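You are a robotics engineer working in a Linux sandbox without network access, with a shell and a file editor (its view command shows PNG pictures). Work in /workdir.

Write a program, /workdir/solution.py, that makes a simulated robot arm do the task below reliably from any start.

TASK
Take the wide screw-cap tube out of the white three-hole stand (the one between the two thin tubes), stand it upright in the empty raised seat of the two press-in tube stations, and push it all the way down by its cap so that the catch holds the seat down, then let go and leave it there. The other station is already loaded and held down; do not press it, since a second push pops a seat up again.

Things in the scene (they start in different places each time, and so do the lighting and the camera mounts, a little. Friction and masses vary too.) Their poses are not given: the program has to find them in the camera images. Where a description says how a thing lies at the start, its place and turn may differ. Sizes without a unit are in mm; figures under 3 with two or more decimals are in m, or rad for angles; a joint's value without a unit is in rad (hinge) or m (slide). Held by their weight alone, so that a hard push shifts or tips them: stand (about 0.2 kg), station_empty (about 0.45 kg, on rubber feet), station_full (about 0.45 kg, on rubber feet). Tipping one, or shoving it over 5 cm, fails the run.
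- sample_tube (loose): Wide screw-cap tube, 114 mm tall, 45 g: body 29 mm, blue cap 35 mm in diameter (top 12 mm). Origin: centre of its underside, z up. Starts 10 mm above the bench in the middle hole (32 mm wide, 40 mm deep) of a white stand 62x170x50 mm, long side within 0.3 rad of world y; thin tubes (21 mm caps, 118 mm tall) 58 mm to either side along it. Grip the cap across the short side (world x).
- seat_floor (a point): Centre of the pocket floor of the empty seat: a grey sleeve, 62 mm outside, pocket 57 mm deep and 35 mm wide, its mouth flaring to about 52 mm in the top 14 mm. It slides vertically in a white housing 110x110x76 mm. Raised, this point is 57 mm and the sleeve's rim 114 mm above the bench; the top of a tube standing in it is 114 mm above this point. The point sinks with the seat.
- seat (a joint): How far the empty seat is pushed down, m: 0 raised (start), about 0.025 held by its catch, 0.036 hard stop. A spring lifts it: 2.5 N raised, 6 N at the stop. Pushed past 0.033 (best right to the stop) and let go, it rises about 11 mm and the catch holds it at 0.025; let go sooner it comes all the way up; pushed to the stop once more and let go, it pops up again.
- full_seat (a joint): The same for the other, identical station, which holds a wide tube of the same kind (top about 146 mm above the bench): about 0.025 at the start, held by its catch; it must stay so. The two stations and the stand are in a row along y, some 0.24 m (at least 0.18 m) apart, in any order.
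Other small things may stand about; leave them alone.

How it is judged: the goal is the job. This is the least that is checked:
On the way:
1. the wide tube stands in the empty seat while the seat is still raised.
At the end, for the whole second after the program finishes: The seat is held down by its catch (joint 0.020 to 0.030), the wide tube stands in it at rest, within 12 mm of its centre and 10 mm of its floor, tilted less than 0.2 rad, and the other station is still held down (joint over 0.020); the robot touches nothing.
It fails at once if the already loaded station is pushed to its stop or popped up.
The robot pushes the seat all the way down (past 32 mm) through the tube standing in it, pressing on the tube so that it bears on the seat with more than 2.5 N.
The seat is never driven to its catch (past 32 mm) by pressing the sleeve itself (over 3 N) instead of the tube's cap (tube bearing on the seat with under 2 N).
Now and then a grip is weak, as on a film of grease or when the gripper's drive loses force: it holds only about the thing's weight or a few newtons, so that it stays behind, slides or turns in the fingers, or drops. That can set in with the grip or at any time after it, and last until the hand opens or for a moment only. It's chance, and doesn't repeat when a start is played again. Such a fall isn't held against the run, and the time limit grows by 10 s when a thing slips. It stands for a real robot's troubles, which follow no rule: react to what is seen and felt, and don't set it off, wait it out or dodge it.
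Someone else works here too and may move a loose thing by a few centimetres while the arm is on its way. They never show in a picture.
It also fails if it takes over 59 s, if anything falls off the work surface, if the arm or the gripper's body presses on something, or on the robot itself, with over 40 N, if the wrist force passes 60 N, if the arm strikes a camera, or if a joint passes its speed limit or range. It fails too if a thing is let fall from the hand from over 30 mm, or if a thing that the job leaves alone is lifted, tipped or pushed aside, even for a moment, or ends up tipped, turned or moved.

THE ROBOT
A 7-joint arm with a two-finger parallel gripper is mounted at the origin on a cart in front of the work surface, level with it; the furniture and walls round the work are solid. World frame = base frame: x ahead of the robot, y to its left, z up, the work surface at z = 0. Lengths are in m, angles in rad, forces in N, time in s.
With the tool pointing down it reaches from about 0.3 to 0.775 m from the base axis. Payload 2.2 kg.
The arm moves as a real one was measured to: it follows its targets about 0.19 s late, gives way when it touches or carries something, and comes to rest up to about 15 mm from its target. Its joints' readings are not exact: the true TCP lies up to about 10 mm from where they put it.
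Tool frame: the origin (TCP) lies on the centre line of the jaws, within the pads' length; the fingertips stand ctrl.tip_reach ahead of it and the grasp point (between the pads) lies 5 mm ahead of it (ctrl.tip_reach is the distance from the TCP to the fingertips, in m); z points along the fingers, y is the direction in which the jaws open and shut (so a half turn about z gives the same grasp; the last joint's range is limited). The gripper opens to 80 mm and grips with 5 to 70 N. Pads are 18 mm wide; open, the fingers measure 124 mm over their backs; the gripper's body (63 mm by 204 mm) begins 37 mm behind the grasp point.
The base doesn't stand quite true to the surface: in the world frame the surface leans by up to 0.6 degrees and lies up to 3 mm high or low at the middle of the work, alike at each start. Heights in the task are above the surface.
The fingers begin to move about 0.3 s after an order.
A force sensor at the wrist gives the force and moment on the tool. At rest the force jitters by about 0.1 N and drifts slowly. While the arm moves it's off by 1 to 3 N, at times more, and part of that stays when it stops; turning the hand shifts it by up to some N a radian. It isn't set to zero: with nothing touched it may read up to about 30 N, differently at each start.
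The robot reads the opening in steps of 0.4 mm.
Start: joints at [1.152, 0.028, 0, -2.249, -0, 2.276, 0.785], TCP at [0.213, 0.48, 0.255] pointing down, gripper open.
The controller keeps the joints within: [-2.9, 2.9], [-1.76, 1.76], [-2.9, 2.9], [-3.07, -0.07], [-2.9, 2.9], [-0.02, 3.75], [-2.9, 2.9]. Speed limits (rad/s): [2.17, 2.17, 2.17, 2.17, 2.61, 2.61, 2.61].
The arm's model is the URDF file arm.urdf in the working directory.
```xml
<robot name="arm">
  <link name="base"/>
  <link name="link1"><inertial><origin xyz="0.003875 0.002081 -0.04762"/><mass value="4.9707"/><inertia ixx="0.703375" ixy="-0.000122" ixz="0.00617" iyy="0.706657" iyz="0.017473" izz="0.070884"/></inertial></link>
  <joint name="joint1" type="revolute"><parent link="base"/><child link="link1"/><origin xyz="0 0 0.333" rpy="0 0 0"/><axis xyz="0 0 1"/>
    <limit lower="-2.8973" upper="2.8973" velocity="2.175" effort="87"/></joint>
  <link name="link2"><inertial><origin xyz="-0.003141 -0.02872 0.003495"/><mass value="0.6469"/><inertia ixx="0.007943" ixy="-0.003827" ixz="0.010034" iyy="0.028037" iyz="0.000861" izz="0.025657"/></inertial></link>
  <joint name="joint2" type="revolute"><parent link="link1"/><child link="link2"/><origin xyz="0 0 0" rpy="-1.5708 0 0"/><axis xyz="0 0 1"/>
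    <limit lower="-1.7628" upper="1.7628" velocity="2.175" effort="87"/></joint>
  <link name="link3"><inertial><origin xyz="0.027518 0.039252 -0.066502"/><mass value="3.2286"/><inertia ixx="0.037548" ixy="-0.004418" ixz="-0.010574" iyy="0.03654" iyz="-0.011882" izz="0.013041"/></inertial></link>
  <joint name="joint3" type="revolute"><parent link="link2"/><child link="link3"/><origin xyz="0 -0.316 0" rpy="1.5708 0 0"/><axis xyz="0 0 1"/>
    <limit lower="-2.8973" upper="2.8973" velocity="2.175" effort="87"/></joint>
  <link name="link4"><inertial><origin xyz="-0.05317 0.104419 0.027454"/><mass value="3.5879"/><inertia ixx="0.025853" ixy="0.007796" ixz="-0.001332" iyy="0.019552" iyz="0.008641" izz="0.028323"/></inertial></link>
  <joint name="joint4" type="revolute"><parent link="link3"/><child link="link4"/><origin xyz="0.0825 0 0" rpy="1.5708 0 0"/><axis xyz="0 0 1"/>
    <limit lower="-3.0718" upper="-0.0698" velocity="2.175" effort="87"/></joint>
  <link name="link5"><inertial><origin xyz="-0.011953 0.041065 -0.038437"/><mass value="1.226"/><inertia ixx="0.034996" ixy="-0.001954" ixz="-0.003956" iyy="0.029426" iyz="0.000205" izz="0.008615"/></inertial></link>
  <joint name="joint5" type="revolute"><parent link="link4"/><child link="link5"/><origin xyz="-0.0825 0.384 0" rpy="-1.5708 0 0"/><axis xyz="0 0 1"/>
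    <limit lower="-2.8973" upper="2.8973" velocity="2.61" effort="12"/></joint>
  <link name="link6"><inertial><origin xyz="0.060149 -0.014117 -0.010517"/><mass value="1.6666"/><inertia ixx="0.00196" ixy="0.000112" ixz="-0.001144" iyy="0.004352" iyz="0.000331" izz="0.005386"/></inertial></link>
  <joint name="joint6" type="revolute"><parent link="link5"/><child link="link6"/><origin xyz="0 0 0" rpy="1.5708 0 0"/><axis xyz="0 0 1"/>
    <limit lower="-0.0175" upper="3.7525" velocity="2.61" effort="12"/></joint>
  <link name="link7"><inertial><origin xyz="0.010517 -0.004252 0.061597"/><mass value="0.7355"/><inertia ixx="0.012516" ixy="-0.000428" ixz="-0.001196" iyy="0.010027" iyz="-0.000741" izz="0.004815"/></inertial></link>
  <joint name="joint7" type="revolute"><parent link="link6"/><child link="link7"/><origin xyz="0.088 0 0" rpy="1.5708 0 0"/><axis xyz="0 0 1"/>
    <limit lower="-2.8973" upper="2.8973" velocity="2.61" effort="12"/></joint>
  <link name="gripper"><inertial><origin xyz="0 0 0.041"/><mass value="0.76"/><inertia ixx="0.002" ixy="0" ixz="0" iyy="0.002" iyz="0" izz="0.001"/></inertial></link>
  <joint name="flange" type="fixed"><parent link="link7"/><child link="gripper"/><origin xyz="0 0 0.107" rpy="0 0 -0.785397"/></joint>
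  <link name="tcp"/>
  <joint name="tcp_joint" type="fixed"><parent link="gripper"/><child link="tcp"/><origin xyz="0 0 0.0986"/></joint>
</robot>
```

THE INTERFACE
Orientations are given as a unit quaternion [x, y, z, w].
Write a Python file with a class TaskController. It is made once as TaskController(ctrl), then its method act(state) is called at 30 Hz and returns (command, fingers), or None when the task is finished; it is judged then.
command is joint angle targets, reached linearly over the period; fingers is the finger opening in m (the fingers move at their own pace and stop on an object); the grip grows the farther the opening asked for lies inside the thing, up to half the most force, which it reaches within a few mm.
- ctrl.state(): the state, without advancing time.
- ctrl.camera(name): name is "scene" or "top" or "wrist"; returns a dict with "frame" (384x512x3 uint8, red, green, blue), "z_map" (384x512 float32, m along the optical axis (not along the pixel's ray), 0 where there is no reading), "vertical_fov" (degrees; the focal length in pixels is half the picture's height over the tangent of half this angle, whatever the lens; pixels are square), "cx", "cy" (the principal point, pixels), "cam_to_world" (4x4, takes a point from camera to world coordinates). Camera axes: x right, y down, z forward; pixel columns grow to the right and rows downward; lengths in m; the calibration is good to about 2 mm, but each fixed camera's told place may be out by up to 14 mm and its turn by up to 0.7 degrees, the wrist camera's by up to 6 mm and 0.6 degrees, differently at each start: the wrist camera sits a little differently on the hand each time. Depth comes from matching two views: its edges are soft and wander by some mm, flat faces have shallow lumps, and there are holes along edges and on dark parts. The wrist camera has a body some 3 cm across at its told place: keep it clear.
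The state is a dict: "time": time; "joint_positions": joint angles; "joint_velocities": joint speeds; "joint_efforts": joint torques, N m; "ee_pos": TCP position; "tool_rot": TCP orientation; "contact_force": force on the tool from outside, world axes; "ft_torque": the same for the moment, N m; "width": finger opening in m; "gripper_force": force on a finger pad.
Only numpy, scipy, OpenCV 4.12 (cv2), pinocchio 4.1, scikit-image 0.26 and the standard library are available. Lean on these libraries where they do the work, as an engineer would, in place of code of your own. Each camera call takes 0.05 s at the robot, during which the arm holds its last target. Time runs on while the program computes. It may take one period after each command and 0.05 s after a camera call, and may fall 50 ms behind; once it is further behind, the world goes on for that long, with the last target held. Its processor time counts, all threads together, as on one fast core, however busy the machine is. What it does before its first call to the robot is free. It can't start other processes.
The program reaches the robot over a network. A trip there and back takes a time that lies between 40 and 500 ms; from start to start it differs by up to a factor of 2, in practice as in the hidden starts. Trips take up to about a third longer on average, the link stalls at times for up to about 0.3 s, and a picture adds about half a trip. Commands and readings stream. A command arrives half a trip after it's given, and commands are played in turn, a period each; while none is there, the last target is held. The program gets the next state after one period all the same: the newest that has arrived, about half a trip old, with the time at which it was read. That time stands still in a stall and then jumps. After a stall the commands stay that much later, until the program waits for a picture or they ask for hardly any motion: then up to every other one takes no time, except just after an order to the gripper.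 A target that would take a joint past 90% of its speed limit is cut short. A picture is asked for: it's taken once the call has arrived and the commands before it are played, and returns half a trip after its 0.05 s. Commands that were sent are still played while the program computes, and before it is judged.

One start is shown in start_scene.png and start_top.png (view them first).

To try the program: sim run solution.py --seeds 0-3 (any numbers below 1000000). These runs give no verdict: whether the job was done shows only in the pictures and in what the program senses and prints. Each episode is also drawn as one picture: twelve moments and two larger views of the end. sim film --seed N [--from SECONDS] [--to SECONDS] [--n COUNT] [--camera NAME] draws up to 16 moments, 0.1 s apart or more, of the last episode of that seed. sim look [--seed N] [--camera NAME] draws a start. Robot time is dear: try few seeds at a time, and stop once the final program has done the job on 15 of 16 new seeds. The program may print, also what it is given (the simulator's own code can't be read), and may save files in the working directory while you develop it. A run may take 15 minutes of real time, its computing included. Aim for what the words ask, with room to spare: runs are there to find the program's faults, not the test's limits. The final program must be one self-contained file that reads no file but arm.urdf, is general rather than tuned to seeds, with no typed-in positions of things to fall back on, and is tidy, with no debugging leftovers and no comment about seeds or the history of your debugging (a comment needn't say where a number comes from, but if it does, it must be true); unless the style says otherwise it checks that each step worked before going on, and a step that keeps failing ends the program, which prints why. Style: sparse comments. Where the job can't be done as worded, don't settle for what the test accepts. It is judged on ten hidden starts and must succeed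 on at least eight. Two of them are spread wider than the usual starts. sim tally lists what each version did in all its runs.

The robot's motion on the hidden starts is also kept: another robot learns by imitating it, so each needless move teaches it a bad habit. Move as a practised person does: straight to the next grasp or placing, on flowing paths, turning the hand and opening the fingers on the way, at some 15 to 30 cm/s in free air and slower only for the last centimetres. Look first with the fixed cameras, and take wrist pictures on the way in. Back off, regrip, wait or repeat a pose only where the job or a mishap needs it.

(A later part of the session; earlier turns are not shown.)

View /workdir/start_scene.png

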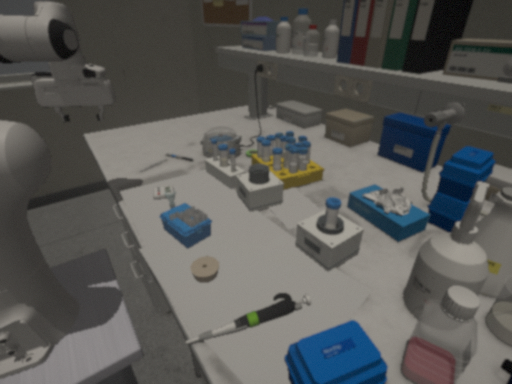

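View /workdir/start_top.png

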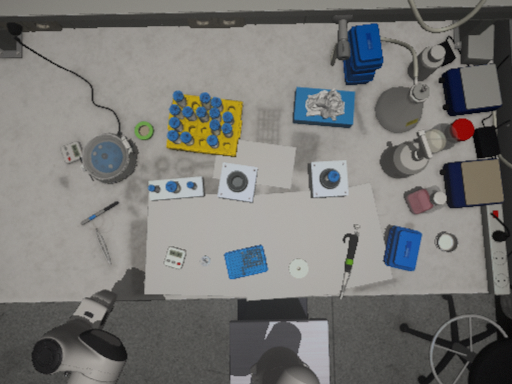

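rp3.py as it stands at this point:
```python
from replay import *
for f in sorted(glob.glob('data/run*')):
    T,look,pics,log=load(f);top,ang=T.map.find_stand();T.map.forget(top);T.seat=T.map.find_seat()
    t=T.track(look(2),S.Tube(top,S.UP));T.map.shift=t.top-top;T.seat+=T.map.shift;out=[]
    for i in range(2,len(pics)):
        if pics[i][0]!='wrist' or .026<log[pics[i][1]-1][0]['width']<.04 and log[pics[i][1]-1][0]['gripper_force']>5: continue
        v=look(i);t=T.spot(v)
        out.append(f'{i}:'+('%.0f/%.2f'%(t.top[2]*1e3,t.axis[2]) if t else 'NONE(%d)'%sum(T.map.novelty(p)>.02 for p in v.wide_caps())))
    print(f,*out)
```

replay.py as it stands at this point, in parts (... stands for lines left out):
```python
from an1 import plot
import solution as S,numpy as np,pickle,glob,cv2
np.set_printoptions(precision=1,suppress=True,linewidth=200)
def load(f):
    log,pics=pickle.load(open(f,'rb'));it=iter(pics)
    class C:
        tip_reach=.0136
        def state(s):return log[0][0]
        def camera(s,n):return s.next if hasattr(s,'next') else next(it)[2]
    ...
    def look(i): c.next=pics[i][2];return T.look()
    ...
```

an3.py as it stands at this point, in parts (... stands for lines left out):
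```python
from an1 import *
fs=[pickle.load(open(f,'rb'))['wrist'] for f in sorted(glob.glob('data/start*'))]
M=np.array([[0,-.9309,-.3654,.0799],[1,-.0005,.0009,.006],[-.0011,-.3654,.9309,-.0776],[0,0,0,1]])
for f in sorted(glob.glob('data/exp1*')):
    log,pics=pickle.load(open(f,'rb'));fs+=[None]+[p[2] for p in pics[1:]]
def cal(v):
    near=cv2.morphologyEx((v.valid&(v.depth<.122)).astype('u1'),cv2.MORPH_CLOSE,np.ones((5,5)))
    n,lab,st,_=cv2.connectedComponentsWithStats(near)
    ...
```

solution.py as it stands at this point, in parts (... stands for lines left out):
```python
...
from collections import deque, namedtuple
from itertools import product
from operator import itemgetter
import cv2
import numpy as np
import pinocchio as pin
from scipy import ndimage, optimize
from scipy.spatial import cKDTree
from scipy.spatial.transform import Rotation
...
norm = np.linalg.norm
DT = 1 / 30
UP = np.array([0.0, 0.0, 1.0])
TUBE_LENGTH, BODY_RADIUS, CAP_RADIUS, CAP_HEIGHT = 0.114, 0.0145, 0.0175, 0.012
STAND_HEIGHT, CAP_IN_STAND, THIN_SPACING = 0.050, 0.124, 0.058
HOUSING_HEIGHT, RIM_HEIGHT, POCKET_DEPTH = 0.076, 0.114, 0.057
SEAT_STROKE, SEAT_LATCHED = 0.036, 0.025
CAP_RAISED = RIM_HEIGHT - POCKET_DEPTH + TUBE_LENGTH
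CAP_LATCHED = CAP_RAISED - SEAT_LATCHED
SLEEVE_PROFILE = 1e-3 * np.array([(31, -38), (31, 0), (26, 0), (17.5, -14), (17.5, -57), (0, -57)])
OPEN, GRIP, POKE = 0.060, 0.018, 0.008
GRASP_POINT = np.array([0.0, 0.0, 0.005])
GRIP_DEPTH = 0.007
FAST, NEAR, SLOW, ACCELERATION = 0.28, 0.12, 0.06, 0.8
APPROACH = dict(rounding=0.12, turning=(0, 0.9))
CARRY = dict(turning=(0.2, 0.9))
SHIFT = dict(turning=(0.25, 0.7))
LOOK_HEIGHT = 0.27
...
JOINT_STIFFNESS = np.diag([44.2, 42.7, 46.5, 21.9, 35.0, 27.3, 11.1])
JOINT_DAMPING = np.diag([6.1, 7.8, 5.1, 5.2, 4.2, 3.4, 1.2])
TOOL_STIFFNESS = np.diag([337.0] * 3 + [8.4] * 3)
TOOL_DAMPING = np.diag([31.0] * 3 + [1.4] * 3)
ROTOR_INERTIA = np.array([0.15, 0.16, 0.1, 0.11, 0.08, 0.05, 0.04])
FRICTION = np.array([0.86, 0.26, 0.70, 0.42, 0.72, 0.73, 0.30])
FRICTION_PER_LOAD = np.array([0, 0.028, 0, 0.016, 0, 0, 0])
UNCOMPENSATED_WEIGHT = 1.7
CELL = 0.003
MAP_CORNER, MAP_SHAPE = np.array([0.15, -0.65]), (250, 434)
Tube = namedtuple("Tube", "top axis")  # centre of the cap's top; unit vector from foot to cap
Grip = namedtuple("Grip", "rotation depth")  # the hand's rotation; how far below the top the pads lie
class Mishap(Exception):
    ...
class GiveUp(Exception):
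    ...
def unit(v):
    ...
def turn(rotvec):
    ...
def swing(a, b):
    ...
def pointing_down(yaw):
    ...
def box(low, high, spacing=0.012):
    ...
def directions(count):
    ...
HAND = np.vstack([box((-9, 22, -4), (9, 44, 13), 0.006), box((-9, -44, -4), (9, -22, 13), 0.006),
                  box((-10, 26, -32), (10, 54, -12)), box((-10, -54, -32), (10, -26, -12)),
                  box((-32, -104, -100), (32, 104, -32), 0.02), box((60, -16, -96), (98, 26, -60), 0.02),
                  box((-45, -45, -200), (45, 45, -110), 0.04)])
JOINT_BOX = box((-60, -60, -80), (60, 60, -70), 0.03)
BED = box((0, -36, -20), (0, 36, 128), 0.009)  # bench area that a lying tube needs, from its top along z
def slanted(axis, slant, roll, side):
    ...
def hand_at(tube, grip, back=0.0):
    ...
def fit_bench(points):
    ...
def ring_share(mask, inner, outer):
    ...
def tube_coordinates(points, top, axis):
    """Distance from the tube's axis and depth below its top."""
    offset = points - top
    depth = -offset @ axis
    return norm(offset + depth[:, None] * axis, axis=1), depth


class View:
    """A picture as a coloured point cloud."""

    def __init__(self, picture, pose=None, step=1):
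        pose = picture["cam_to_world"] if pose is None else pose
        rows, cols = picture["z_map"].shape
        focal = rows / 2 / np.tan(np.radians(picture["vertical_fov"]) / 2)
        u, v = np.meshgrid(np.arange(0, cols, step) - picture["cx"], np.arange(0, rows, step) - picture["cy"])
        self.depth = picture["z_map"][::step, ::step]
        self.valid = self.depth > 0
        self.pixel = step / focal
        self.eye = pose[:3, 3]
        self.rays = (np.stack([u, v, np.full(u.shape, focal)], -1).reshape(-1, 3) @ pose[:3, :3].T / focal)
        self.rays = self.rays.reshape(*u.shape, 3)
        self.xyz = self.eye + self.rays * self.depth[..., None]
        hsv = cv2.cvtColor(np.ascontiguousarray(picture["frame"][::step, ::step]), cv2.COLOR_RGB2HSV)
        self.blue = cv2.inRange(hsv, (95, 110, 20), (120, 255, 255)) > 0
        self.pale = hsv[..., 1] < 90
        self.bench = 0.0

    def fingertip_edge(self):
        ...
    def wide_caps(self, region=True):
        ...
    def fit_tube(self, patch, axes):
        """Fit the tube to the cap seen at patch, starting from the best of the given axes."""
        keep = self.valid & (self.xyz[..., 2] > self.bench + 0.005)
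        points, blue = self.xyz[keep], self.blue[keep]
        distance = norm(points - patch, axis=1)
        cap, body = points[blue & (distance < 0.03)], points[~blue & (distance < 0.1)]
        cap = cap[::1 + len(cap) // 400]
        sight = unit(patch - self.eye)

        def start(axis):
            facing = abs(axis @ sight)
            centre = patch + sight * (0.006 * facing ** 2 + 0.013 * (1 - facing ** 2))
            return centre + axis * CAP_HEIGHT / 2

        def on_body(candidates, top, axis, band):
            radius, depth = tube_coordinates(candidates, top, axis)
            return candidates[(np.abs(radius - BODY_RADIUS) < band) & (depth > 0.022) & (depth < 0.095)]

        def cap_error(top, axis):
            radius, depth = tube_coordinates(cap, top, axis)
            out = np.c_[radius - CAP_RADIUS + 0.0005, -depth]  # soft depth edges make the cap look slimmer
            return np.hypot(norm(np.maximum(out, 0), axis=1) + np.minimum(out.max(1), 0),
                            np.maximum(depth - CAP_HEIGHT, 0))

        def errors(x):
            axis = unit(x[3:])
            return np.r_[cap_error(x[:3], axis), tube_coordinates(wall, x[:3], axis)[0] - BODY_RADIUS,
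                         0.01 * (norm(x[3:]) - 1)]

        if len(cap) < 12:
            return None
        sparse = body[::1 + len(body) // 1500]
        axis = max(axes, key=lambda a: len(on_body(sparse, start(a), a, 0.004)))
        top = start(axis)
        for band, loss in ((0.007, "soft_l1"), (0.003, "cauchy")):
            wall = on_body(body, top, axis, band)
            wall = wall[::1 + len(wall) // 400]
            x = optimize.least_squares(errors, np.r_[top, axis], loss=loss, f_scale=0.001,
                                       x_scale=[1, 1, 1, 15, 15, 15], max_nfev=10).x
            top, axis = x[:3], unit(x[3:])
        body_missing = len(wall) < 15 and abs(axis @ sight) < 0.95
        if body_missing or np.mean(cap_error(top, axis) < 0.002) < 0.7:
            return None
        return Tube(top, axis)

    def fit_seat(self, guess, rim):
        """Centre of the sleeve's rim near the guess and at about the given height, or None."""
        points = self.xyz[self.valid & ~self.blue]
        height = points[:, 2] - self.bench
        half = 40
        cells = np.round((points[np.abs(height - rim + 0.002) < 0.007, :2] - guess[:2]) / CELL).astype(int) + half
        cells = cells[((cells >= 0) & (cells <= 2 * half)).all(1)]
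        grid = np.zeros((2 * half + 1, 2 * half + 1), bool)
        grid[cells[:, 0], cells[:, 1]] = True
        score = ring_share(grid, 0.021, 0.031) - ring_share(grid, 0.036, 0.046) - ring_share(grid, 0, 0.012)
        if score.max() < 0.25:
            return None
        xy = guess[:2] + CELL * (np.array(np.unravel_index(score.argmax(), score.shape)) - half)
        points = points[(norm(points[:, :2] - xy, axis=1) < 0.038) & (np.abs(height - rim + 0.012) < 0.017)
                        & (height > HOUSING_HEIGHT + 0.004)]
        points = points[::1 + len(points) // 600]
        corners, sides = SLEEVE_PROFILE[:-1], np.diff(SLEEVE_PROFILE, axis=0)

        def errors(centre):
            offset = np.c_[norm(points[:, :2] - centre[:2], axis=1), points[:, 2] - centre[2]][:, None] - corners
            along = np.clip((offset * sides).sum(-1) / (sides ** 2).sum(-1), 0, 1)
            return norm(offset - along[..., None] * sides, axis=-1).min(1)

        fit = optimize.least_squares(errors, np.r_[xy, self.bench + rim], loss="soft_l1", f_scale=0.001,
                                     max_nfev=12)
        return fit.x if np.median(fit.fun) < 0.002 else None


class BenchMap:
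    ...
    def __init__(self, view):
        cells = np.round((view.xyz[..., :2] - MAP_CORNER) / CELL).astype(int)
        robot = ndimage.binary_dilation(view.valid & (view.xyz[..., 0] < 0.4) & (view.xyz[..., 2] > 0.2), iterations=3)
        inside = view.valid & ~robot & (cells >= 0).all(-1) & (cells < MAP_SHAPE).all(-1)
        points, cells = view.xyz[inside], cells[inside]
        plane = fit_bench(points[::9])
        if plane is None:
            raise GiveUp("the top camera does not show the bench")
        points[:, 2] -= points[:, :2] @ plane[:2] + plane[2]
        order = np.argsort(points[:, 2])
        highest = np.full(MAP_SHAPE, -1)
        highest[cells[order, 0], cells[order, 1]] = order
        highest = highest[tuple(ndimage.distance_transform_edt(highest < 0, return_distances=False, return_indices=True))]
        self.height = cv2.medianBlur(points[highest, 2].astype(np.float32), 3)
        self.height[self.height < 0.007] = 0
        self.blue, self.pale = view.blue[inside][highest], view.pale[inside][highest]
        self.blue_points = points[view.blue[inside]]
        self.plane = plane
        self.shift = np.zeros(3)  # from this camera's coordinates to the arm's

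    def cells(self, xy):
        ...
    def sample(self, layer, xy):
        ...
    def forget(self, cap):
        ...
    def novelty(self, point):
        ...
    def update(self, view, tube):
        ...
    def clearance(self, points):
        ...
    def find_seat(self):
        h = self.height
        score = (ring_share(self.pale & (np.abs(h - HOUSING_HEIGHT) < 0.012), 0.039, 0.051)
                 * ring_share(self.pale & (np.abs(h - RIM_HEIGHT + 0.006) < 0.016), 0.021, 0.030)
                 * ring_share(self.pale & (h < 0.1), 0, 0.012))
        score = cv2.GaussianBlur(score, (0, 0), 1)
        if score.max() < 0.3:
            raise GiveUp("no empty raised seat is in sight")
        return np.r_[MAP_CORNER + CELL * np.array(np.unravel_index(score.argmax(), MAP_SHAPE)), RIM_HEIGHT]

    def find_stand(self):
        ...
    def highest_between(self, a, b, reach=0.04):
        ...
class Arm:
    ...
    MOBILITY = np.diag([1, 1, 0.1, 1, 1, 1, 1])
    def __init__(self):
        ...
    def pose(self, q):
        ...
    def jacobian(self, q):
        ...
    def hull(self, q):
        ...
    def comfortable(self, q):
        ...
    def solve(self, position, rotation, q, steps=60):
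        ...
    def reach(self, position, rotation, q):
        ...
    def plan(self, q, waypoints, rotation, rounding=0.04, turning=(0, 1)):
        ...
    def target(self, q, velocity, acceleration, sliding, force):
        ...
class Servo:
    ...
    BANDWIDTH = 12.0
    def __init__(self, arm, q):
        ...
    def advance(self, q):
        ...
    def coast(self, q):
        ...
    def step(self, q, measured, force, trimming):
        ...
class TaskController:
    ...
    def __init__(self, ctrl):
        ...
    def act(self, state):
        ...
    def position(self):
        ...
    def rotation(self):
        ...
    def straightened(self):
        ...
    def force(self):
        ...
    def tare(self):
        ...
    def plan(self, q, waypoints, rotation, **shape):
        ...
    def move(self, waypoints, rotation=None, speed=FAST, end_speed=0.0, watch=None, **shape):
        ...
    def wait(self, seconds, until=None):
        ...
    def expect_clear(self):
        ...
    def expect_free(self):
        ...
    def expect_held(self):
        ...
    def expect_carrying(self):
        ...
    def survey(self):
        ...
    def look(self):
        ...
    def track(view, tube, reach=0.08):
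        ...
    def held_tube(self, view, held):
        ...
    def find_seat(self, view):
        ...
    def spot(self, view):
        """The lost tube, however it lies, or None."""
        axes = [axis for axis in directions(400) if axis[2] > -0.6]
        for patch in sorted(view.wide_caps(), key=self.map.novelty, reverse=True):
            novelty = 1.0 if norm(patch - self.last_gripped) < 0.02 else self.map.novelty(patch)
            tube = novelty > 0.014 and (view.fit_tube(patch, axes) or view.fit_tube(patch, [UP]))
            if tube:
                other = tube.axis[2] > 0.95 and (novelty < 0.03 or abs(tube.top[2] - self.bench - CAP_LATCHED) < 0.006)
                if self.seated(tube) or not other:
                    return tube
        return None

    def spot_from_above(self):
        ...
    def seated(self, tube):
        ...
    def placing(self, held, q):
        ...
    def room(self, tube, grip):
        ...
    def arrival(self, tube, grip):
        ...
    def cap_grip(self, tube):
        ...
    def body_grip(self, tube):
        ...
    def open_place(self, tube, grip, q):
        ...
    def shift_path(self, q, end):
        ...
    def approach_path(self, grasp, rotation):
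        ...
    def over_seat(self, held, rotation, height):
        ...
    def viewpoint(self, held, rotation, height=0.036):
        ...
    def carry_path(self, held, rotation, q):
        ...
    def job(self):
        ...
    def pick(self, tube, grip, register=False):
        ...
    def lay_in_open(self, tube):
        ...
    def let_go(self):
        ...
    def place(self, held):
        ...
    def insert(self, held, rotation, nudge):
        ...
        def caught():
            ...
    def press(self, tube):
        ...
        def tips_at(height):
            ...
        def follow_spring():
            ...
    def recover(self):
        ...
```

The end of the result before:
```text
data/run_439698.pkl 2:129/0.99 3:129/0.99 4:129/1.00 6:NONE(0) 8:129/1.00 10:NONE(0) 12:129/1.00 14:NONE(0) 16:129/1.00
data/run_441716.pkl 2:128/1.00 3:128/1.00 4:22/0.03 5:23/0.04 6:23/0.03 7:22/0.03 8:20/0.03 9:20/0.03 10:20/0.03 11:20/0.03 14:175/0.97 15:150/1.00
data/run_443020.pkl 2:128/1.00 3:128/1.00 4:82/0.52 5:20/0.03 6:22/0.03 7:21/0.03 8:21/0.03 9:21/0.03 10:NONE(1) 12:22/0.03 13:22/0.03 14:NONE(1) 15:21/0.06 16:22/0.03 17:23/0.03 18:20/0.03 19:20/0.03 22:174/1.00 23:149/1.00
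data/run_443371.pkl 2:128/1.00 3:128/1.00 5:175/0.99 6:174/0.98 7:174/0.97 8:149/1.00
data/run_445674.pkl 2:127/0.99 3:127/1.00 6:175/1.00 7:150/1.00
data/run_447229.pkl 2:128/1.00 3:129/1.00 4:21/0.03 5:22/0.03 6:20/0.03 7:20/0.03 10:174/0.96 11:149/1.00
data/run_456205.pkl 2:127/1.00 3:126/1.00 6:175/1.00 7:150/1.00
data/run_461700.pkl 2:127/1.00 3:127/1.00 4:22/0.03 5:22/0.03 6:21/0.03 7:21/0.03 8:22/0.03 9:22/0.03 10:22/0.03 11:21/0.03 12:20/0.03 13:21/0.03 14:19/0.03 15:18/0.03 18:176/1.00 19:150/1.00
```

```bash
cd /workdir; python3 - <<'E'
s=open('solution.py').read()
a='(view.fit_tube(patch, axes) or view.fit_tube(patch, [UP]))'
assert a in s
s=s.replace('''            tube = novelty > 0.014 and '''+a+'''
''','''            if novelty < 0.014:
                continue
            tube = patch[2] > self.bench + 0.1 and view.fit_tube(patch, [UP])
            if not tube or tube.axis[2] < 0.95:
                tube = view.fit_tube(patch, axes)
''')
open('solution.py','w').write(s)
open('sol_dbg.py','w').write(s.replace("        body_missing =","        print('   q',len(cap),len(wall),np.mean(cap_error(top, axis) < 0.002).round(2),np.mean(cap_error(top, axis) < 0.003).round(2),axis*100)\n        body_missing ="))
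E
python3 rp3.py; sed 's/import solution as S/import sol_dbg as S/' replay.py > replay_d.py; sed 's/from replay/from replay_d/; s/data\/run\*/data\/run_443020*/' rp3.py > rp4.py; python3 rp4.py
```

```text
data/run_439698.pkl 2:129/1.00 3:130/1.00 4:129/1.00 6:NONE(0) 8:129/1.00 10:NONE(0) 12:129/1.00 14:NONE(0) 16:129/1.00
data/run_441716.pkl 2:128/1.00 3:128/1.00 4:22/0.03 5:23/0.04 6:23/0.03 7:22/0.03 8:20/0.03 9:20/0.03 10:20/0.03 11:20/0.03 14:175/1.00 15:150/1.00
data/run_443020.pkl 2:128/1.00 3:128/1.00 4:82/0.52 5:20/0.03 6:22/0.03 7:21/0.03 8:21/0.03 9:21/0.03 10:NONE(1) 12:22/0.03 13:22/0.03 14:NONE(1) 15:NONE(1) 16:22/0.03 17:23/0.03 18:20/0.03 19:20/0.03 22:174/1.00 23:149/1.00
data/run_443371.pkl 2:128/1.00 3:128/1.00 5:175/1.00 6:174/1.00 7:174/1.00 8:149/1.00
data/run_445674.pkl 2:127/1.00 3:127/1.00 6:175/1.00 7:150/1.00
data/run_447229.pkl 2:129/1.00 3:129/1.00 4:21/0.03 5:22/0.03 6:20/0.03 7:20/0.03 10:174/1.00 11:149/1.00
data/run_456205.pkl 2:127/1.00 3:126/1.00 6:175/1.00 7:150/1.00
data/run_461700.pkl 2:127/1.00 3:127/1.00 4:22/0.03 5:22/0.03 6:21/0.03 7:21/0.03 8:22/0.03 9:22/0.03 10:22/0.03 11:21/0.03 12:20/0.03 13:21/0.03 14:19/0.03 15:18/0.03 18:176/1.00 19:150/1.00
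   q 380 353 0.98 0.98 [ -0.  -0. 100.]
   q 380 353 0.98 0.98 [ -0.  -0. 100.]
   q 378 317 0.98 0.99 [  0.2  -0.  100. ]
   q 173 380 0.97 0.99 [ 44.7 -72.7  52.1]
   q 118 353 0.92 0.94 [ 54.  -84.1   2.8]
   q 119 381 0.96 0.98 [ 52.7 -84.9   3.3]
   q 354 375 1.0 1.0 [ 53.6 -84.4   3.1]
   q 367 370 0.99 0.99 [ 53.6 -84.3   3.4]
   q 223 210 0.56 0.62 [34.9 91.7 19.3]
   q 225 382 1.0 1.0 [ 53.6 -84.4   3. ]
   q 181 382 0.46 0.56 [ 38.9  91.2 -12.9]
   q 178 312 1.0 1.0 [ 53.3 -84.6   3.1]
   q 184 298 1.0 1.0 [ 53.6 -84.4   2.9]
   q 326 314 0.34 0.5 [63.2 74.8 20.4]
   q 380 382 0.27 0.37 [ 38.4  89.8 -21.5]
   q 225 288 1.0 1.0 [ 54.9 -83.5   3.3]
   q 184 371 1.0 1.0 [ 54.6 -83.7   3. ]
   q 221 336 1.0 1.0 [ 54.8 -83.6   3. ]
   q 276 345 0.99 1.0 [ 55.2 -83.3   3. ]
   q 331 308 0.99 0.99 [ -0.1   0.2 100. ]
   q 350 274 0.99 0.99 [ -0.3   0.4 100. ]
data/run_443020.pkl 2:128/1.00 3:128/1.00 4:82/0.52 5:20/0.03 6:22/0.03 7:21/0.03 8:21/0.03 9:21/0.03 10:NONE(1) 12:22/0.03 13:22/0.03 14:NONE(1) 15:NONE(1) 16:22/0.03 17:23/0.03 18:20/0.03 19:20/0.03 22:174/1.00 23:149/1.00
```

```bash
cd /workdir; python3 - <<'E'
s=open('solution.py').read()
a='''        sparse = body[::1 + len(body) // 1500]
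        axis = max(axes, key=lambda a: len(on_body(sparse, start(a), a, 0.004)))
'''
b='''        neck = points[~blue & (distance < 0.055)]
        neck = neck[::1 + len(neck) // 800]
        axis = max(axes, key=lambda a: len(on_body(neck, start(a), a, 0.004)))
'''
assert a in s
open('solution.py','w').write(s.replace(a,b))
E
python3 rp3.py; python3 replay.py 2>&1 | grep held | cut -c1-60 | head -20; sed -n 505,1000p solution.py
```

```text
data/run_439698.pkl 2:129/1.00 3:130/1.00 4:129/1.00 6:NONE(0) 8:129/1.00 10:NONE(0) 12:129/1.00 14:NONE(0) 16:129/1.00
data/run_441716.pkl 2:128/1.00 3:128/1.00 4:22/0.03 5:23/0.04 6:23/0.03 7:22/0.03 8:20/0.03 9:20/0.03 10:20/0.03 11:20/0.03 14:175/1.00 15:150/1.00
data/run_443020.pkl 2:128/1.00 3:128/1.00 4:82/0.52 5:20/0.03 6:22/0.03 7:21/0.03 8:21/0.03 9:21/0.02 10:22/0.04 12:22/0.03 13:22/0.03 14:20/0.03 15:NONE(1) 16:22/0.03 17:23/0.03 18:20/0.03 19:20/0.03 22:174/1.00 23:149/1.00
data/run_443371.pkl 2:128/1.00 3:128/1.00 5:175/1.00 6:174/1.00 7:174/1.00 8:149/1.00
data/run_445674.pkl 2:127/1.00 3:127/1.00 6:175/1.00 7:150/1.00
data/run_447229.pkl 2:129/1.00 3:129/1.00 4:21/0.03 5:22/0.03 6:20/0.03 7:20/0.03 10:174/1.00 11:149/1.00
data/run_456205.pkl 2:127/1.00 3:126/1.00 6:175/1.00 7:150/1.00
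data/run_461700.pkl 2:127/1.00 3:127/1.00 4:22/0.03 5:22/0.03 6:21/0.03 7:21/0.03 8:22/0.03 9:22/0.03 10:22/0.03 11:21/0.03 12:20/0.03 13:21/0.03 14:19/0.03 15:18/0.03 18:176/1.00 19:150/1.00
  4 held foot [0. 0.]
  5 held foot [0. 0.]
            next(self.steps)
        except StopIteration:
            return None
        except GiveUp as reason:
            print(f"Giving up: {reason}.")
            return None
        free = self.push == 0 and norm(self.force) < 2.5
        return self.servo.step(self.q, state["ee_pos"], -self.push * UP, trimming=free), self.opening

    # Motion

    @property
    def position(self):
        return self.arm.pose(self.q)[0]

    @property
    def rotation(self):
        return self.level @ self.arm.pose(self.q)[1]

    @property
    def straightened(self):
        """The hand pointing down, with the jaws' heading kept."""
        across = self.rotation[:, 1]
        return pointing_down(np.arctan2(across[0], -across[1]))

    @property
    def force(self):
        return np.mean(self.forces, axis=0) - self.force_zero

    def tare(self):
        self.force_zero = np.array(self.state["contact_force"])

    def plan(self, q, waypoints, rotation, **shape):
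        return self.arm.plan(q, waypoints, self.level.T @ rotation, **shape)

    def move(self, waypoints, rotation=None, speed=FAST, end_speed=0.0, watch=None, **shape):
        """Follow the waypoints; returns False if watch called a halt."""
        rotation = self.rotation if rotation is None else rotation
        plan = self.plan(self.q, waypoints, rotation, **shape)
        if plan is None:
            raise Mishap("the pose is out of reach")
        lengths, path = plan
        limits = np.minimum(speed, 1.4 / (np.abs(np.gradient(path, lengths, axis=0)).max(1) + 1e-9))
        limits[-1] = min(limits[-1], end_speed)
        for i in range(len(limits) - 2, -1, -1):
            limits[i] = min(limits[i], np.sqrt(limits[i + 1] ** 2 + 2 * ACCELERATION * lengths[1]))
        travelled = 0.0
        while travelled < lengths[-1]:
            self.speed = min(self.speed + ACCELERATION * DT, np.sqrt(np.interp(travelled, lengths, limits ** 2)))
            travelled += self.speed * DT + 1e-6
            self.q = np.array([np.interp(travelled, lengths, column) for column in path.T])
            yield
            if watch and watch():
                self.speed = 0.0
                return False
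        self.speed = min(self.speed, end_speed)
        return True

    def wait(self, seconds, until=None):
        self.speed = 0.0
        for _ in range(round(seconds / DT)):
            if until and until():
                return True
            yield
        return False

    def expect_clear(self):
        if norm(self.force) > 22:
            raise Mishap("the hand ran into something")

    def expect_free(self):
        if norm(self.force) > 8:
            raise Mishap("the hand met something")

    def expect_held(self):
        if self.state["width"] < 0.026:
            raise Mishap("the tube slipped out of the fingers")

    def expect_carrying(self):
        self.expect_held()
        self.expect_clear()

    # Sight

    def survey(self):
        """Map the bench, and find the wrist camera's true place from the fingertips."""
        self.map = BenchMap(View(self.ctrl.camera("top")))
        picture = self.ctrl.camera("wrist")
        position, rotation = self.arm.pose(self.q)
        self.told_mount = pin.SE3(rotation, position).inverse().homogeneous @ picture["cam_to_world"]
        edge = np.array([0.0088, 0.0, self.ctrl.tip_reach - 0.0015])
        self.mount = self.told_mount.copy()
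        self.mount[:3, 3] += np.clip(edge - View(picture, self.told_mount).fingertip_edge(), -0.008, 0.008)

    def look(self):
        """A wrist view, levelled on the bench, since the joint readings misstate the hand's tilt."""
        picture = self.ctrl.camera("wrist")
        self.state = self.ctrl.state()
        self.servo.coast(self.q)
        hand = picture["cam_to_world"] @ np.linalg.inv(self.told_mount)
        position = hand[:3, 3]
        coarse = View(picture, hand @ self.mount, step=6)
        plane = fit_bench(coarse.xyz[coarse.valid])
        if plane is not None:
            self.level = swing(unit(np.r_[-plane[:2], 1]), UP)
            self.bench = plane @ np.r_[position[:2], 1]
        hand[:3, :3] = self.level @ hand[:3, :3]
        view = View(picture, hand @ self.mount, step=2)
        view.bench, view.position, view.rotation = self.bench, position, hand[:3, :3]
        return view

    @staticmethod
    def track(view, tube, reach=0.08):
        """The tube afresh, given about where it was."""
        offset = view.xyz - tube.top
        region = (norm(offset[..., :2], axis=-1) < reach + CAP_RADIUS) & (np.abs(offset[..., 2]) < 0.035)
        patches = view.wide_caps(region)
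        found = patches and view.fit_tube(min(patches, key=lambda p: norm(p - tube.top)), [tube.axis])
        if not found:
            raise Mishap("the tube is not where it was expected")
        return found

    def held_tube(self, view, held):
        """The tube in tool axes, allowing for its having slid or turned between the pads."""
        pads = view.position + view.rotation @ GRASP_POINT
        cap = view.blue & view.valid & (norm(view.xyz - pads, axis=-1) < 0.035)
        axes = turn(np.linspace(-0.9, 0.9, 31)[:, None] * (0, 1, 0)) @ held.axis @ view.rotation.T
        tube = cap.sum() > 30 and view.fit_tube(view.xyz[cap].mean(0), axes)
        if not tube:
            self.expect_held()
            return held
        return Tube((tube.top - view.position) @ view.rotation, tube.axis @ view.rotation)

    def find_seat(self, view):
        for rim in (RIM_HEIGHT, RIM_HEIGHT - SEAT_LATCHED):
            seat = view.fit_seat(self.seat, rim)
            if seat is not None:
                return seat
        return None

    def spot(self, view):
        """The lost tube, however it lies, or None."""
        axes = [axis for axis in directions(400) if axis[2] > -0.6]
        for patch in sorted(view.wide_caps(), key=self.map.novelty, reverse=True):
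            novelty = 1.0 if norm(patch - self.last_gripped) < 0.02 else self.map.novelty(patch)
            if novelty < 0.014:
                continue
            tube = patch[2] > self.bench + 0.1 and view.fit_tube(patch, [UP])
            if not tube or tube.axis[2] < 0.95:
                tube = view.fit_tube(patch, axes)
            if tube:
                other = tube.axis[2] > 0.95 and (novelty < 0.03 or abs(tube.top[2] - self.bench - CAP_LATCHED) < 0.006)
                if self.seated(tube) or not other:
                    return tube
        return None

    def spot_from_above(self):
        """Where the top camera shows a cap that was not there at the start, or None."""
        view = View(self.ctrl.camera("top"))
        view.xyz[..., 2] -= view.xyz[..., :2] @ self.map.plane[:2] + self.map.plane[2]
        reachable = np.abs(view.xyz - (0.55, 0, 0.06)) < (0.3, 0.6, 0.07)
        points = view.xyz[view.blue & view.valid & reachable.all(-1)]
        points = points[cKDTree(self.map.blue_points).query(points)[0] > 0.012]
        support = cKDTree(points).query_ball_point(points, 0.02, return_length=True)
        return points[support.argmax()] + self.map.shift if len(points) and support.max() >= 12 else None

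    def seated(self, tube):
        return (tube.axis[2] > 0.95 and norm(tube.top[:2] - self.seat[:2]) < 0.025
                and CAP_LATCHED - 0.008 < tube.top[2] - self.bench < CAP_RAISED + 0.008)

    # Choice of hand poses

    def placing(self, held, q):
        """The hand's rotation that stands the held tube upright in the seat with the least travel from q, or None."""
        rotation = self.level @ self.arm.pose(q)[1]
        upright = swing(rotation @ held.axis, UP) @ rotation
        if -upright[2, 2] > 0.95 and -rotation[2, 2] > 0.95:
            return upright
        options = []
        for yaw in np.linspace(-np.pi, np.pi, 16, endpoint=False):
            rotation = turn(yaw * UP) @ upright
            position = self.seat + (TUBE_LENGTH - POCKET_DEPTH) * UP - rotation @ held.top
            goal = self.arm.reach(position, rotation, q)
            if goal is not None and self.arm.comfortable(goal) and self.map.clearance(self.arm.hull(goal)) > 0.015:
                options.append((norm(goal - q), rotation))
        for _, rotation in sorted(options, key=itemgetter(0)):
            if self.plan(q, self.carry_path(held, rotation, q), rotation, **CARRY):
                return rotation
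        return None

    def room(self, tube, grip):
        return min(self.map.clearance(hand_at(tube, grip, back) + HAND @ grip.rotation.T) for back in (0, 0.04))

    def arrival(self, tube, grip):
        """The joint angles at a grip, or None if the arm cannot get there freely."""
        position = hand_at(tube, grip)
        plan = self.plan(self.q, self.approach_path(position, grip.rotation), grip.rotation, **APPROACH)
        plan = plan and self.plan(plan[1][-1], [position], grip.rotation)
        if plan and self.arm.comfortable(plan[1][-1]) and self.map.clearance(self.arm.hull(plan[1][-1])) > -0.002:
            return plan[1][-1]
        return None

    def cap_grip(self, tube):
        """A grip on the cap from which the tube can be stood in the seat, or None."""
        if tube.axis[2] > 0.95:
            return Grip(swing(UP, tube.axis) @ self.upright_grasp, GRIP_DEPTH)
        options = []
        for slant, roll, side in product((0, 15, 30, 43, 50), (0, 0.2, -0.2, 0.4, -0.4), (1, -1)):
            if side < 0 < slant:  # the camera would not see the held tube
                continue
            grip = Grip(slanted(tube.axis, slant, roll, side), GRIP_DEPTH)
            room = self.room(tube, grip)
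            if room > 0:
                cost = np.radians(slant) ** 2 + np.arccos(-grip.rotation[2, 2]) ** 2 + abs(roll) - 50 * min(room, 0.004)
                options.append((cost, grip))
        for _, grip in sorted(options, key=itemgetter(0)):
            q = self.arrival(tube, grip)
            held = Tube((tube.top - hand_at(tube, grip)) @ grip.rotation, tube.axis @ grip.rotation)
            if q is not None and self.placing(held, q) is not None:
                return grip
        return None

    def body_grip(self, tube):
        """Any grip that fits round a fallen tube, if need be askew, and the joint angles there."""
        options = []
        for skew, slant, roll, side in product((0, 0.25, -0.25, 0.5, -0.5), (90, 70, 110, 50, 130),
                                               (0, 0.2, -0.2, 0.4, -0.4), (1, -1)):
            rotation = slanted(turn(skew * UP) @ tube.axis, slant, roll, side)
            for depth in (0.05, 0.03, 0.07, 0.09):
                cost = 3 * abs(skew) + abs(roll) + np.arccos(-rotation[2, 2]) + 10 * abs(depth - 0.05)
                options.append((cost, Grip(rotation, depth)))
        for _, grip in sorted(options, key=itemgetter(0)):
            cap = (tube.top - hand_at(tube, grip, 0.04)) @ grip.rotation
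            x, y, z = (cap - self.mount[:3, 3]) @ self.mount[:3, :3]
            in_view = abs(x) < 0.5 * z and -0.42 * z < y < 0.3 * z
            if in_view and self.room(tube, grip) > 0 and (q := self.arrival(tube, grip)) is not None:
                return grip, q
        raise GiveUp("the fallen tube lies where the hand cannot take it")

    def open_place(self, tube, grip, q):
        """The TCP position and rotation that lay the held tube where its cap can be taken at a slant."""
        flat = unit(tube.axis * (1, 1, 0))
        yaws = np.linspace(-np.pi, np.pi, 16, endpoint=False)
        options = [(np.hypot(x - tube.top[0], y - tube.top[1]) + 0.08 * abs(yaw) + 2 * max(0, np.hypot(x, y) - 0.6),
                    x, y, yaw) for x, y, yaw in product(np.arange(0.38, 0.69, 0.03), np.arange(-0.3, 0.45, 0.03), yaws)]
        for _, x, y, yaw in sorted(options):
            spin = turn(yaw * UP)
            laid = Tube(np.array([x, y, self.bench + CAP_RADIUS + 0.001]), unit(spin @ flat + 0.03 * UP))
            if self.map.sample(self.map.height, (laid.top + BED @ slanted(laid.axis, 0, 0, 1).T)[:, :2]).max() > 0.006:
                continue
            turned = Grip(spin @ swing(tube.axis, flat) @ grip.rotation, grip.depth)
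            regrip = Grip(slanted(laid.axis, 47, 0, 1), GRIP_DEPTH)
            strays = (Tube(laid.top + (dx, dy, 0), laid.axis) for dx, dy in product((0.008, -0.008), repeat=2))
            end = hand_at(laid, turned)
            if (all(self.room(stray, regrip) > 0 for stray in strays) and self.room(laid, turned) > 0
                    and self.plan(q, self.shift_path(q, end), turned.rotation, **SHIFT) and self.cap_grip(laid)):
                return end, turned.rotation
        raise GiveUp("there is no open place to lay the tube")

    def shift_path(self, q, end):
        start = self.arm.pose(q)[0]
        height = self.map.highest_between(start, end, 0.1) + 0.07
        return [np.r_[start[:2], height], np.r_[end[:2], height], end + 0.02 * UP]

    def approach_path(self, grasp, rotation):
        hover = grasp - 0.085 * rotation[:, 2]
        if norm(self.position - hover) < 0.05:
            return [hover]
        height = max(hover[2] + 0.04, self.map.highest_between(hover, hover, 0.06) + 0.07)
        if rotation[2, 2] > -0.95:
            height = max(height, self.position[2])
        return [np.r_[hover[:2], height], hover]

    def over_seat(self, held, rotation, height):
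        """The TCP position that puts the tube's foot at this height over the centre of the rim."""
        return self.seat + height * UP - rotation @ (held.top - TUBE_LENGTH * held.axis)

    def viewpoint(self, held, rotation, height=0.036):
        """Just over the seat; a slanted hand stays far enough short of it for the camera to see the sleeve."""
        position = self.over_seat(held, rotation, height)
        eye = position + rotation @ self.mount[:3, 3]
        edge = rotation @ self.mount[:3, :3] @ (0, -0.48, 1)
        heading = unit(np.cross(rotation[:, 1], UP))
        heading *= np.sign(heading @ (self.seat - eye))
        nearest = eye + edge * (self.seat[2] - eye[2]) / edge[2]
        return position - heading * max(0, (nearest - self.seat) @ heading + 0.04)

    def carry_path(self, held, rotation, q):
        start, end = self.arm.pose(q)[0], self.viewpoint(held, rotation)
        foot = max(self.map.highest_between(start, end) + self.bench + 0.028 - self.seat[2], 0.055)
        height = self.over_seat(held, rotation, foot)[2]
        return [np.r_[start[:2], height], np.r_[end[:2], height], end]

    # The job

    def job(self):
        self.survey()
        top, angle = self.map.find_stand()
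        self.map.forget(top)
        self.seat = self.map.find_seat()
        self.upright_grasp = pointing_down(np.pi / 2 + angle)
        tube = Tube(top, UP)
        for attempt in range(6):
            try:
                if attempt:
                    tube = yield from self.recover()
                if not self.seated(tube):
                    grip = self.cap_grip(tube)
                    if grip is None:
                        yield from self.lay_in_open(tube)
                        continue
                    held = yield from self.pick(tube, grip, register=not attempt)
                    tube = yield from self.place(held)
                yield from self.press(tube)
                print("The tube stands in the seat and the catch holds.")
                return
            except Mishap as reason:
                print(f"Mishap at {self.state['time']:.1f} s: {reason}.")
        raise GiveUp("too many mishaps")

    def pick(self, tube, grip, register=False):
        """Close in on the tube by the wrist camera and grip it; returns the tube in tool axes."""
        self.opening = OPEN
        yield from self.move(self.approach_path(hand_at(tube, grip), grip.rotation), grip.rotation, end_speed=NEAR,
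                             watch=self.expect_clear, **APPROACH)
        expected, tube = tube, self.track(self.look(), tube)
        if register and norm(tube.top - expected.top) < 0.03:
            self.map.shift = tube.top - expected.top
            self.seat = self.seat + self.map.shift
        for _ in range(4):
            if tube.axis @ expected.axis < np.cos(0.08):
                grip, expected = Grip(swing(expected.axis, tube.axis) @ grip.rotation, grip.depth), tube
            aim = hand_at(tube, grip)
            yield from self.move([hand_at(tube, grip, 0.048), hand_at(tube, grip, 0.035)], grip.rotation, NEAR,
                                 end_speed=SLOW, watch=self.expect_clear)
            tube = self.track(self.look(), tube)
            if norm(hand_at(tube, grip) - aim) < 0.006:
                break
        else:
            raise Mishap("the tube does not keep still")
        self.tare()
        yield from self.move([hand_at(tube, grip, 0.018), hand_at(tube, grip)], grip.rotation, SLOW,
                             watch=self.expect_free)
        self.opening, self.last_gripped = GRIP, tube.top
        widest = 0.038 + 0.03 * abs(tube.axis @ grip.rotation[:, 1])
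        yield from self.wait(1.8, lambda: self.state["width"] < widest and self.state["gripper_force"] > 2)
        if not 0.026 < self.state["width"] < widest:
            raise Mishap("the fingers missed the tube")
        return Tube((tube.top - self.state["ee_pos"]) @ grip.rotation, tube.axis @ grip.rotation)

    def lay_in_open(self, tube):
        """Shift a fallen tube whose cap is hemmed in."""
        grip, q = self.body_grip(tube)
        end, rotation = self.open_place(tube, grip, q)
        yield from self.pick(tube, grip)
        yield from self.move(self.shift_path(self.q, end), rotation, end_speed=SLOW, watch=self.expect_carrying,
                             **SHIFT)
        self.tare()
        yield from self.move([end], rotation, 0.04, watch=lambda: self.force[2] > 5)
        yield from self.let_go()

    def let_go(self):
        width = self.state["width"]
        self.opening = width + 0.015
        if not (yield from self.wait(1.5, lambda: self.state["width"] > width + 0.002)):
            raise GiveUp("the fingers do not open")

    def place(self, held):
        """Carry the tube to the seat, stand it on the pocket's floor and let go; returns where it stands."""
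        rotation = self.placing(held, self.q)
        if rotation is None:
            raise Mishap("the tube cannot be stood up from this grip")
        yield from self.move(self.carry_path(held, rotation, self.q), rotation, end_speed=0.1,
                             watch=self.expect_carrying, **CARRY)
        nudge, aim = np.zeros(3), None
        for _ in range(9):
            view = self.look()
            held = self.held_tube(view, held)
            seat = self.find_seat(view)
            if seat is None:
                aside = self.viewpoint(held, rotation, 0.055) + 0.05 * rotation[:, 1]
                yield from self.move([aside], rotation, NEAR, watch=self.expect_carrying)
                continue
            self.seat = seat
            rotation = swing(rotation @ held.axis, UP) @ rotation
            before, aim = aim, self.viewpoint(held, rotation, 0.015)
            if before is not None and norm((aim - before)[:2]) < 0.005:
                if (yield from self.insert(held, rotation, nudge)):
                    break
                print("The tube caught in the seat's mouth.")
                nudge = 0.002 * unit(self.force * (1, 1, 0))
                yield from self.move([self.over_seat(held, rotation, 0.015)], rotation, NEAR, watch=self.expect_carrying)
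            yield from self.move([aim], rotation, NEAR, end_speed=0.04, watch=self.expect_carrying)
        else:
            raise GiveUp("the seat is not to be seen, or the tube does not go into it")
        yield from self.let_go()
        return Tube(self.seat + (TUBE_LENGTH - POCKET_DEPTH) * UP, UP)

    def insert(self, held, rotation, nudge):
        """Lower the tube to the pocket's floor; returns False if it catches and pushes the seat down instead."""

        def caught():
            self.expect_held()
            return self.force[2] > 2.2 and self.state["ee_pos"][2] > floor[2] + 0.012

        mouth, floor = (self.over_seat(held, rotation, height) + nudge for height in (0.011, -POCKET_DEPTH))
        yield from self.move([mouth], rotation, NEAR, end_speed=0.05, watch=self.expect_held)
        self.tare()
        for _ in range(3):
            if (yield from self.move([floor], rotation, 0.05, watch=caught)):
                return True
            if not (yield from self.wait(0.7, lambda: self.force[2] < 1.2)):
                break
        return False

    def press(self, tube):
        """Push the cap down to the stop with the closed fingertips, and see that the catch holds."""

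        def tips_at(height):
            return np.r_[tube.top[:2], raised + height + self.ctrl.tip_reach]

        def follow_spring():
            depth = tips_at(0)[2] - self.position[2]
            self.push = np.interp(depth, [-0.001, 0.002, SEAT_STROKE], [0, 2.5, 6])
            if norm(self.force) > 25:
                raise Mishap("the seat is blocked")

        raised = self.bench + CAP_RAISED
        rotation = self.straightened
        slant = norm(self.rotation[:2, 2])
        yield from self.move([tips_at(0.012 + 0.04 * slant)], rotation, NEAR, turning=(0.3, 1))
        self.opening = POKE
        stood_raised = False
        for _ in range(5):
            tube = self.track(self.look(), tube, 0.03)
            if not self.seated(tube):
                raise Mishap("the tube does not stand in the seat")
            latched = tube.top[2] - self.bench < CAP_LATCHED + SEAT_LATCHED / 2
            if latched and stood_raised:
                return
            stood_raised = not latched
            raised = tube.top[2] + latched * SEAT_LATCHED
            yield from self.wait(1.5, lambda: self.state["width"] < 0.045)
            self.tare()
            yield from self.move([tips_at(0.003), tips_at(0.007 - SEAT_STROKE)], rotation, SLOW, end_speed=0.03,
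                                 watch=follow_spring)
            yield from self.move([tips_at(-SEAT_STROKE - 0.001)], rotation, 0.03, watch=follow_spring)
            for _ in range(60):
                sunk = tips_at(0)[2] - self.state["ee_pos"][2]
                if self.force[2] > (8.5 if sunk > SEAT_STROKE - 0.004 else 16):
                    break
                self.push = min(self.push + 12 * DT, 18)
                yield
            yield from self.move([tips_at(0.035)], rotation, 0.15, watch=follow_spring)
        raise GiveUp("the catch does not hold the seat")

    def recover(self):
        """Draw the hand clear and find the tube again."""
        if self.opening == GRIP and self.state["width"] > 0.026 and self.position[2] > self.last_gripped[2] + 0.025:
            raise GiveUp("the arm is stuck with the tube in its hand")
        self.opening, self.push = OPEN, 0.0
        yield from self.wait(1.0, lambda: self.state["width"] > 0.037)
        if self.rotation[2, 2] > -0.95:
            clear = self.position - 0.04 * self.rotation[:, 2]
            yield from self.move([clear, np.r_[self.position[:2], LOOK_HEIGHT]], self.straightened, turning=(0.3, 1))
        elif self.position[2] < self.bench + 0.2:
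            yield from self.move([np.r_[self.position[:2], self.bench + 0.21]])
        tube = self.spot(self.look())
        if tube and tube.axis[2] > 0.95:
            return tube
        for _ in range(6):
            place = tube.top - 0.03 * tube.axis if tube else self.spot_from_above()
            if place is None:  # the arm may hide it from the top camera
                place = np.array([0.38, self.position[1] + (0.25 if self.position[1] < 0.15 else -0.25)])
            target = np.r_[unit(place[:2]) * np.clip(norm(place[:2]), 0.36, 0.7), LOOK_HEIGHT]
            if not tube or norm((target - self.position)[:2]) > 0.08:
                yield from self.move([np.r_[self.position[:2], LOOK_HEIGHT], target], watch=self.expect_clear)
            else:
                yield from self.wait(0.2)
            view = self.look()
            before, tube = tube, self.spot(view)
            if tube and before and norm(tube.top - before.top) < 0.008:
                self.map.update(view, tube)
                return tube
        raise GiveUp("the tube is lost or does not come to rest")
```

```bash
cd /workdir; python3 - <<'E'
s=open('solution.py').read()
def rep(a,b):
    global s
    assert s.count(a)==1,a
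    s=s.replace(a,b)
rep('self.opening = width + 0.015','self.opening = max(width, 2 * CAP_RADIUS) + 0.015')
rep('ring_share(self.pale & (np.abs(h - RIM_HEIGHT + 0.006)','ring_share(~self.blue & (np.abs(h - RIM_HEIGHT + 0.006)')
rep('ring_share(self.pale & (h < 0.1), 0, 0.012)','ring_share(h < 0.1, 0, 0.012)')
rep('norm(tube.top[:2] - self.seat[:2]) < 0.025','norm(tube.top[:2] - self.seat[:2]) < 0.07')
rep('self.track(self.look(), tube, 0.03)','self.track(self.look(), tube)')
rep('def track(view, tube, reach=0.08):','def track(view, tube):')
rep('< reach + CAP_RADIUS) &','< 0.1) &')
rep('''    """A picture as a coloured point cloud."""

    def __init__(self, picture, pose=None, step=1):
''','''    """A picture as a coloured point cloud, with the bench's height and the hand's pose when it was taken."""

    def __init__(self, picture, pose=None, step=1, bench=0.0, hand=np.eye(4)):
        self.bench, self.position, self.rotation = bench, hand[:3, 3], hand[:3, :3]
''')
rep('''        self.pale = hsv[..., 1] < 90
        self.bench = 0.0
''','''        self.pale = hsv[..., 1] < 90
''')
rep('''        view = View(picture, hand @ self.mount, step=2)
        view.bench, view.position, view.rotation = self.bench, position, hand[:3, :3]
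        return view
''','''        return View(picture, hand @ self.mount, step=2, bench=self.bench, hand=hand)
''')
rep('''        position = hand[:3, 3]
        coarse''','''        coarse''')
rep('plane @ np.r_[position[:2], 1]','plane @ np.r_[hand[:2, 3], 1]')
rep('''        self.rays = (np.stack([u, v, np.full(u.shape, focal)], -1).reshape(-1, 3) @ pose[:3, :3].T / focal)
        self.rays = self.rays.reshape(*u.shape, 3)
''','''        rays = np.c_[u.ravel(), v.ravel(), np.full(u.size, focal)] / focal
        self.rays = (rays @ pose[:3, :3].T).reshape(*u.shape, 3)
''')
rep('''        cells = np.round((points[np.abs(height - rim + 0.002) < 0.007, :2] - guess[:2]) / CELL).astype(int) + half''','''        level_with_rim = np.abs(height - rim + 0.002) < 0.007
        cells = np.round((points[level_with_rim, :2] - guess[:2]) / CELL).astype(int) + half''')
rep('''        highest = highest[tuple(ndimage.distance_transform_edt(highest < 0, return_distances=False, return_indices=True))]''','''        nearest = ndimage.distance_transform_edt(highest < 0, return_distances=False, return_indices=True)
        highest = highest[tuple(nearest)]''')
rep('''                yield from self.move([self.over_seat(held, rotation, 0.015)], rotation, NEAR, watch=self.expect_carrying)''','''                clear = self.over_seat(held, rotation, 0.015)
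                yield from self.move([clear], rotation, NEAR, watch=self.expect_carrying)''')
rep('''            stood_raised = not latched
''','''            stood_raised = not latched  # a seat that latched on the way in is popped up and pressed properly
''')
open('solution.py','w').write(s)
E
awk 'length>120{print FILENAME": "FNR}' solution.py; python3 rp3.py | cut -c1-120; python3 -c "
import solution as S,pickle,glob
for f in glob.glob('data/start*'): m=S.BenchMap(S.View(pickle.load(open(f,'rb'))['top']));print(m.find_seat(),m.find_stand())"
mk(){ (cat solution.py dbg_tail.py; echo "US=$1"; cat drop_tail.py) > drop.py; }; mk "[-0.0001]"; sed -i 's/^            if (u>s.u if.*/            if s.u<0: s.dropped=0/' drop.py; python3 -c "import drop" && sim run drop.py --seeds 11; sim run solution.py --seeds 100-107
```

```text
data/run_439698.pkl 2:129/1.00 3:130/1.00 4:129/1.00 6:NONE(0) 8:129/1.00 10:NONE(0) 12:129/1.00 14:NONE(0) 16:129/1.00
data/run_441716.pkl 2:128/1.00 3:128/1.00 4:22/0.03 5:23/0.04 6:23/0.03 7:22/0.03 8:20/0.03 9:20/0.03 10:20/0.03 11:20/0
data/run_443020.pkl 2:128/1.00 3:128/1.00 4:82/0.52 5:20/0.03 6:22/0.03 7:21/0.03 8:21/0.03 9:21/0.02 10:22/0.04 12:22/0
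data/run_443371.pkl 2:128/1.00 3:128/1.00 5:175/1.00 6:174/1.00 7:174/1.00 8:149/1.00
data/run_445674.pkl 2:127/1.00 3:127/1.00 6:175/1.00 7:150/1.00
data/run_447229.pkl 2:129/1.00 3:129/1.00 4:21/0.03 5:22/0.03 6:20/0.03 7:20/0.03 10:174/1.00 11:149/1.00
data/run_456205.pkl 2:127/1.00 3:126/1.00 6:175/1.00 7:150/1.00
data/run_461700.pkl 2:127/1.00 3:127/1.00 4:22/0.03 5:22/0.03 6:21/0.03 7:21/0.03 8:22/0.03 9:22/0.03 10:22/0.03 11:21/0
[0.552 0.325 0.114] (array([0.52378788, 0.10818182, 0.124     ]), np.float64(0.22886798018008933))
[ 0.501 -0.005  0.114] (array([ 0.62710227, -0.14511364,  0.124     ]), np.float64(0.03447394762920373))
[ 0.453 -0.158  0.114] (array([0.58102174, 0.03263043, 0.124     ]), np.float64(-0.3242774865913463))
[0.537 0.331 0.114] (array([ 0.59178378, -0.05008108,  0.124     ]), np.float64(-0.3283146965121383))
seed 11: ran (18.04 s)
  peaks (forces smoothed over 0.04 s; joint_speed as a share of its limit): {'wrist_N': 13.54, 'joint_speed': 0.41}
  printed:
    cap grip [0.0, 0.0, -1000.0]
    2.24 track [618.4, 313.3, 129.1] [-1.9, -14.6] h 123.8 hand [579.8, 326.6, 236.4]
    2.84 track [619.0, 313.8, 129.5] [0.1, -5.5] h 123.7 hand [612.8, 314.9, 183.1]
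    drop at -0.0001
    Mishap at 5.1 s: the tube slipped out of the fingers.
    6.2 spot ([616.4, 314.1, 128.9], [31.0, -25.5, 999.2])
    cap grip [-31.0, 25.5, -999.2]
    7.03 track [618.0, 313.0, 129.5] [2.8, -17.0] h 123.8 hand [613.0, 299.6, 244.3]
    7.63 track [618.9, 314.1, 129.5] [6.5, -5.7] h 123.7 hand [620.0, 311.2, 182.4]
    10.97 held [0.7, -0.4, -2.4] [18.6, -25.3] -> [1.9, -0.6, -2.4] [21.8, -31.3] seat [492.7, 40.5, 119.1] [493.3, 41.6, 116.9]
    11.37 held [1.9, -0.6, -2.4] [21.8, -31.3] -> [1.9, -0.6, -2.4] [21.6, -33.1] seat [493.3, 41.6, 116.9] [493.8, 41.9, 116.5]
    13.91 track [493.9, 41.6, 173.8] [6.2, -2.1] h 170.9 hand [496.0, 42.5, 184.2]
    16.71 track [494.1, 41.6, 149.0] [10.8, 2.7] h 146.1 hand [496.0, 40.9, 201.8]
    The tube stands in the seat and the catch holds.
    data/run_439698.pkl
seed 11 drawn, picture: /workdir/pics/film_35_11.png
1 run
seed 100: ran (13.99 s)
  peaks (forces smoothed over 0.04 s; joint_speed as a share of its limit): {'wrist_N': 11.52, 'joint_speed': 0.42}
  printed:
    The tube stands in the seat and the catch holds.
seed 101: ran (14.16 s)
  peaks (forces smoothed over 0.04 s; joint_speed as a share of its limit): {'wrist_N': 11.4, 'joint_speed': 0.44}
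  printed:
    The tube stands in the seat and the catch holds.
seed 102: ran (15.05 s)
  peaks (forces smoothed over 0.04 s; joint_speed as a share of its limit): {'wrist_N': 15.11, 'joint_speed': 0.45}; upsets: ['station_empty was moved 26 mm at 7.2 s']
  printed:
    The tube stands in the seat and the catch holds.
seed 103: ran (14.37 s)
  peaks (forces smoothed over 0.04 s; joint_speed as a share of its limit): {'wrist_N': 11.51, 'joint_speed': 0.53}; upsets: ['station_empty was moved 18 mm at 7.1 s']
  printed:
    The tube stands in the seat and the catch holds.
seed 104: ran (12.39 s)
  peaks (forces smoothed over 0.04 s; joint_speed as a share of its limit): {'wrist_N': 12.42, 'joint_speed': 0.44}
  printed:
    The tube stands in the seat and the catch holds.
seed 105: ran (17.97 s)
  peaks (forces smoothed over 0.04 s; joint_speed as a share of its limit): {'wrist_N': 11.93, 'joint_speed': 0.39}; upsets: ['station_empty was moved 29 mm at 9.3 s']
  printed:
    The tube caught in the seat's mouth.
    The tube stands in the seat and the catch holds.
seed 106: ran (14.26 s)
  peaks (forces smoothed over 0.04 s; joint_speed as a share of its limit): {'wrist_N': 12.48, 'joint_speed': 0.36}
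  printed:
    The tube stands in the seat and the catch holds.
seed 107: ran (13.82 s)
  peaks (forces smoothed over 0.04 s; joint_speed as a share of its limit): {'wrist_N': 12.07, 'joint_speed': 0.46}
  printed:
    The tube stands in the seat and the catch holds.
seed 100 drawn, picture: /workdir/pics/film_43_100.png
seed 101 drawn, picture: /workdir/pics/film_43_101.png
seed 102 drawn, picture: /workdir/pics/film_43_102.png
seed 103 drawn, picture: /workdir/pics/film_43_103.png
seed 104 drawn, picture: /workdir/pics/film_43_104.png
seed 105 drawn, picture: /workdir/pics/film_43_105.png
seed 106 drawn, picture: /workdir/pics/film_43_106.png
seed 107 drawn, picture: /workdir/pics/film_43_107.png
8 run
```

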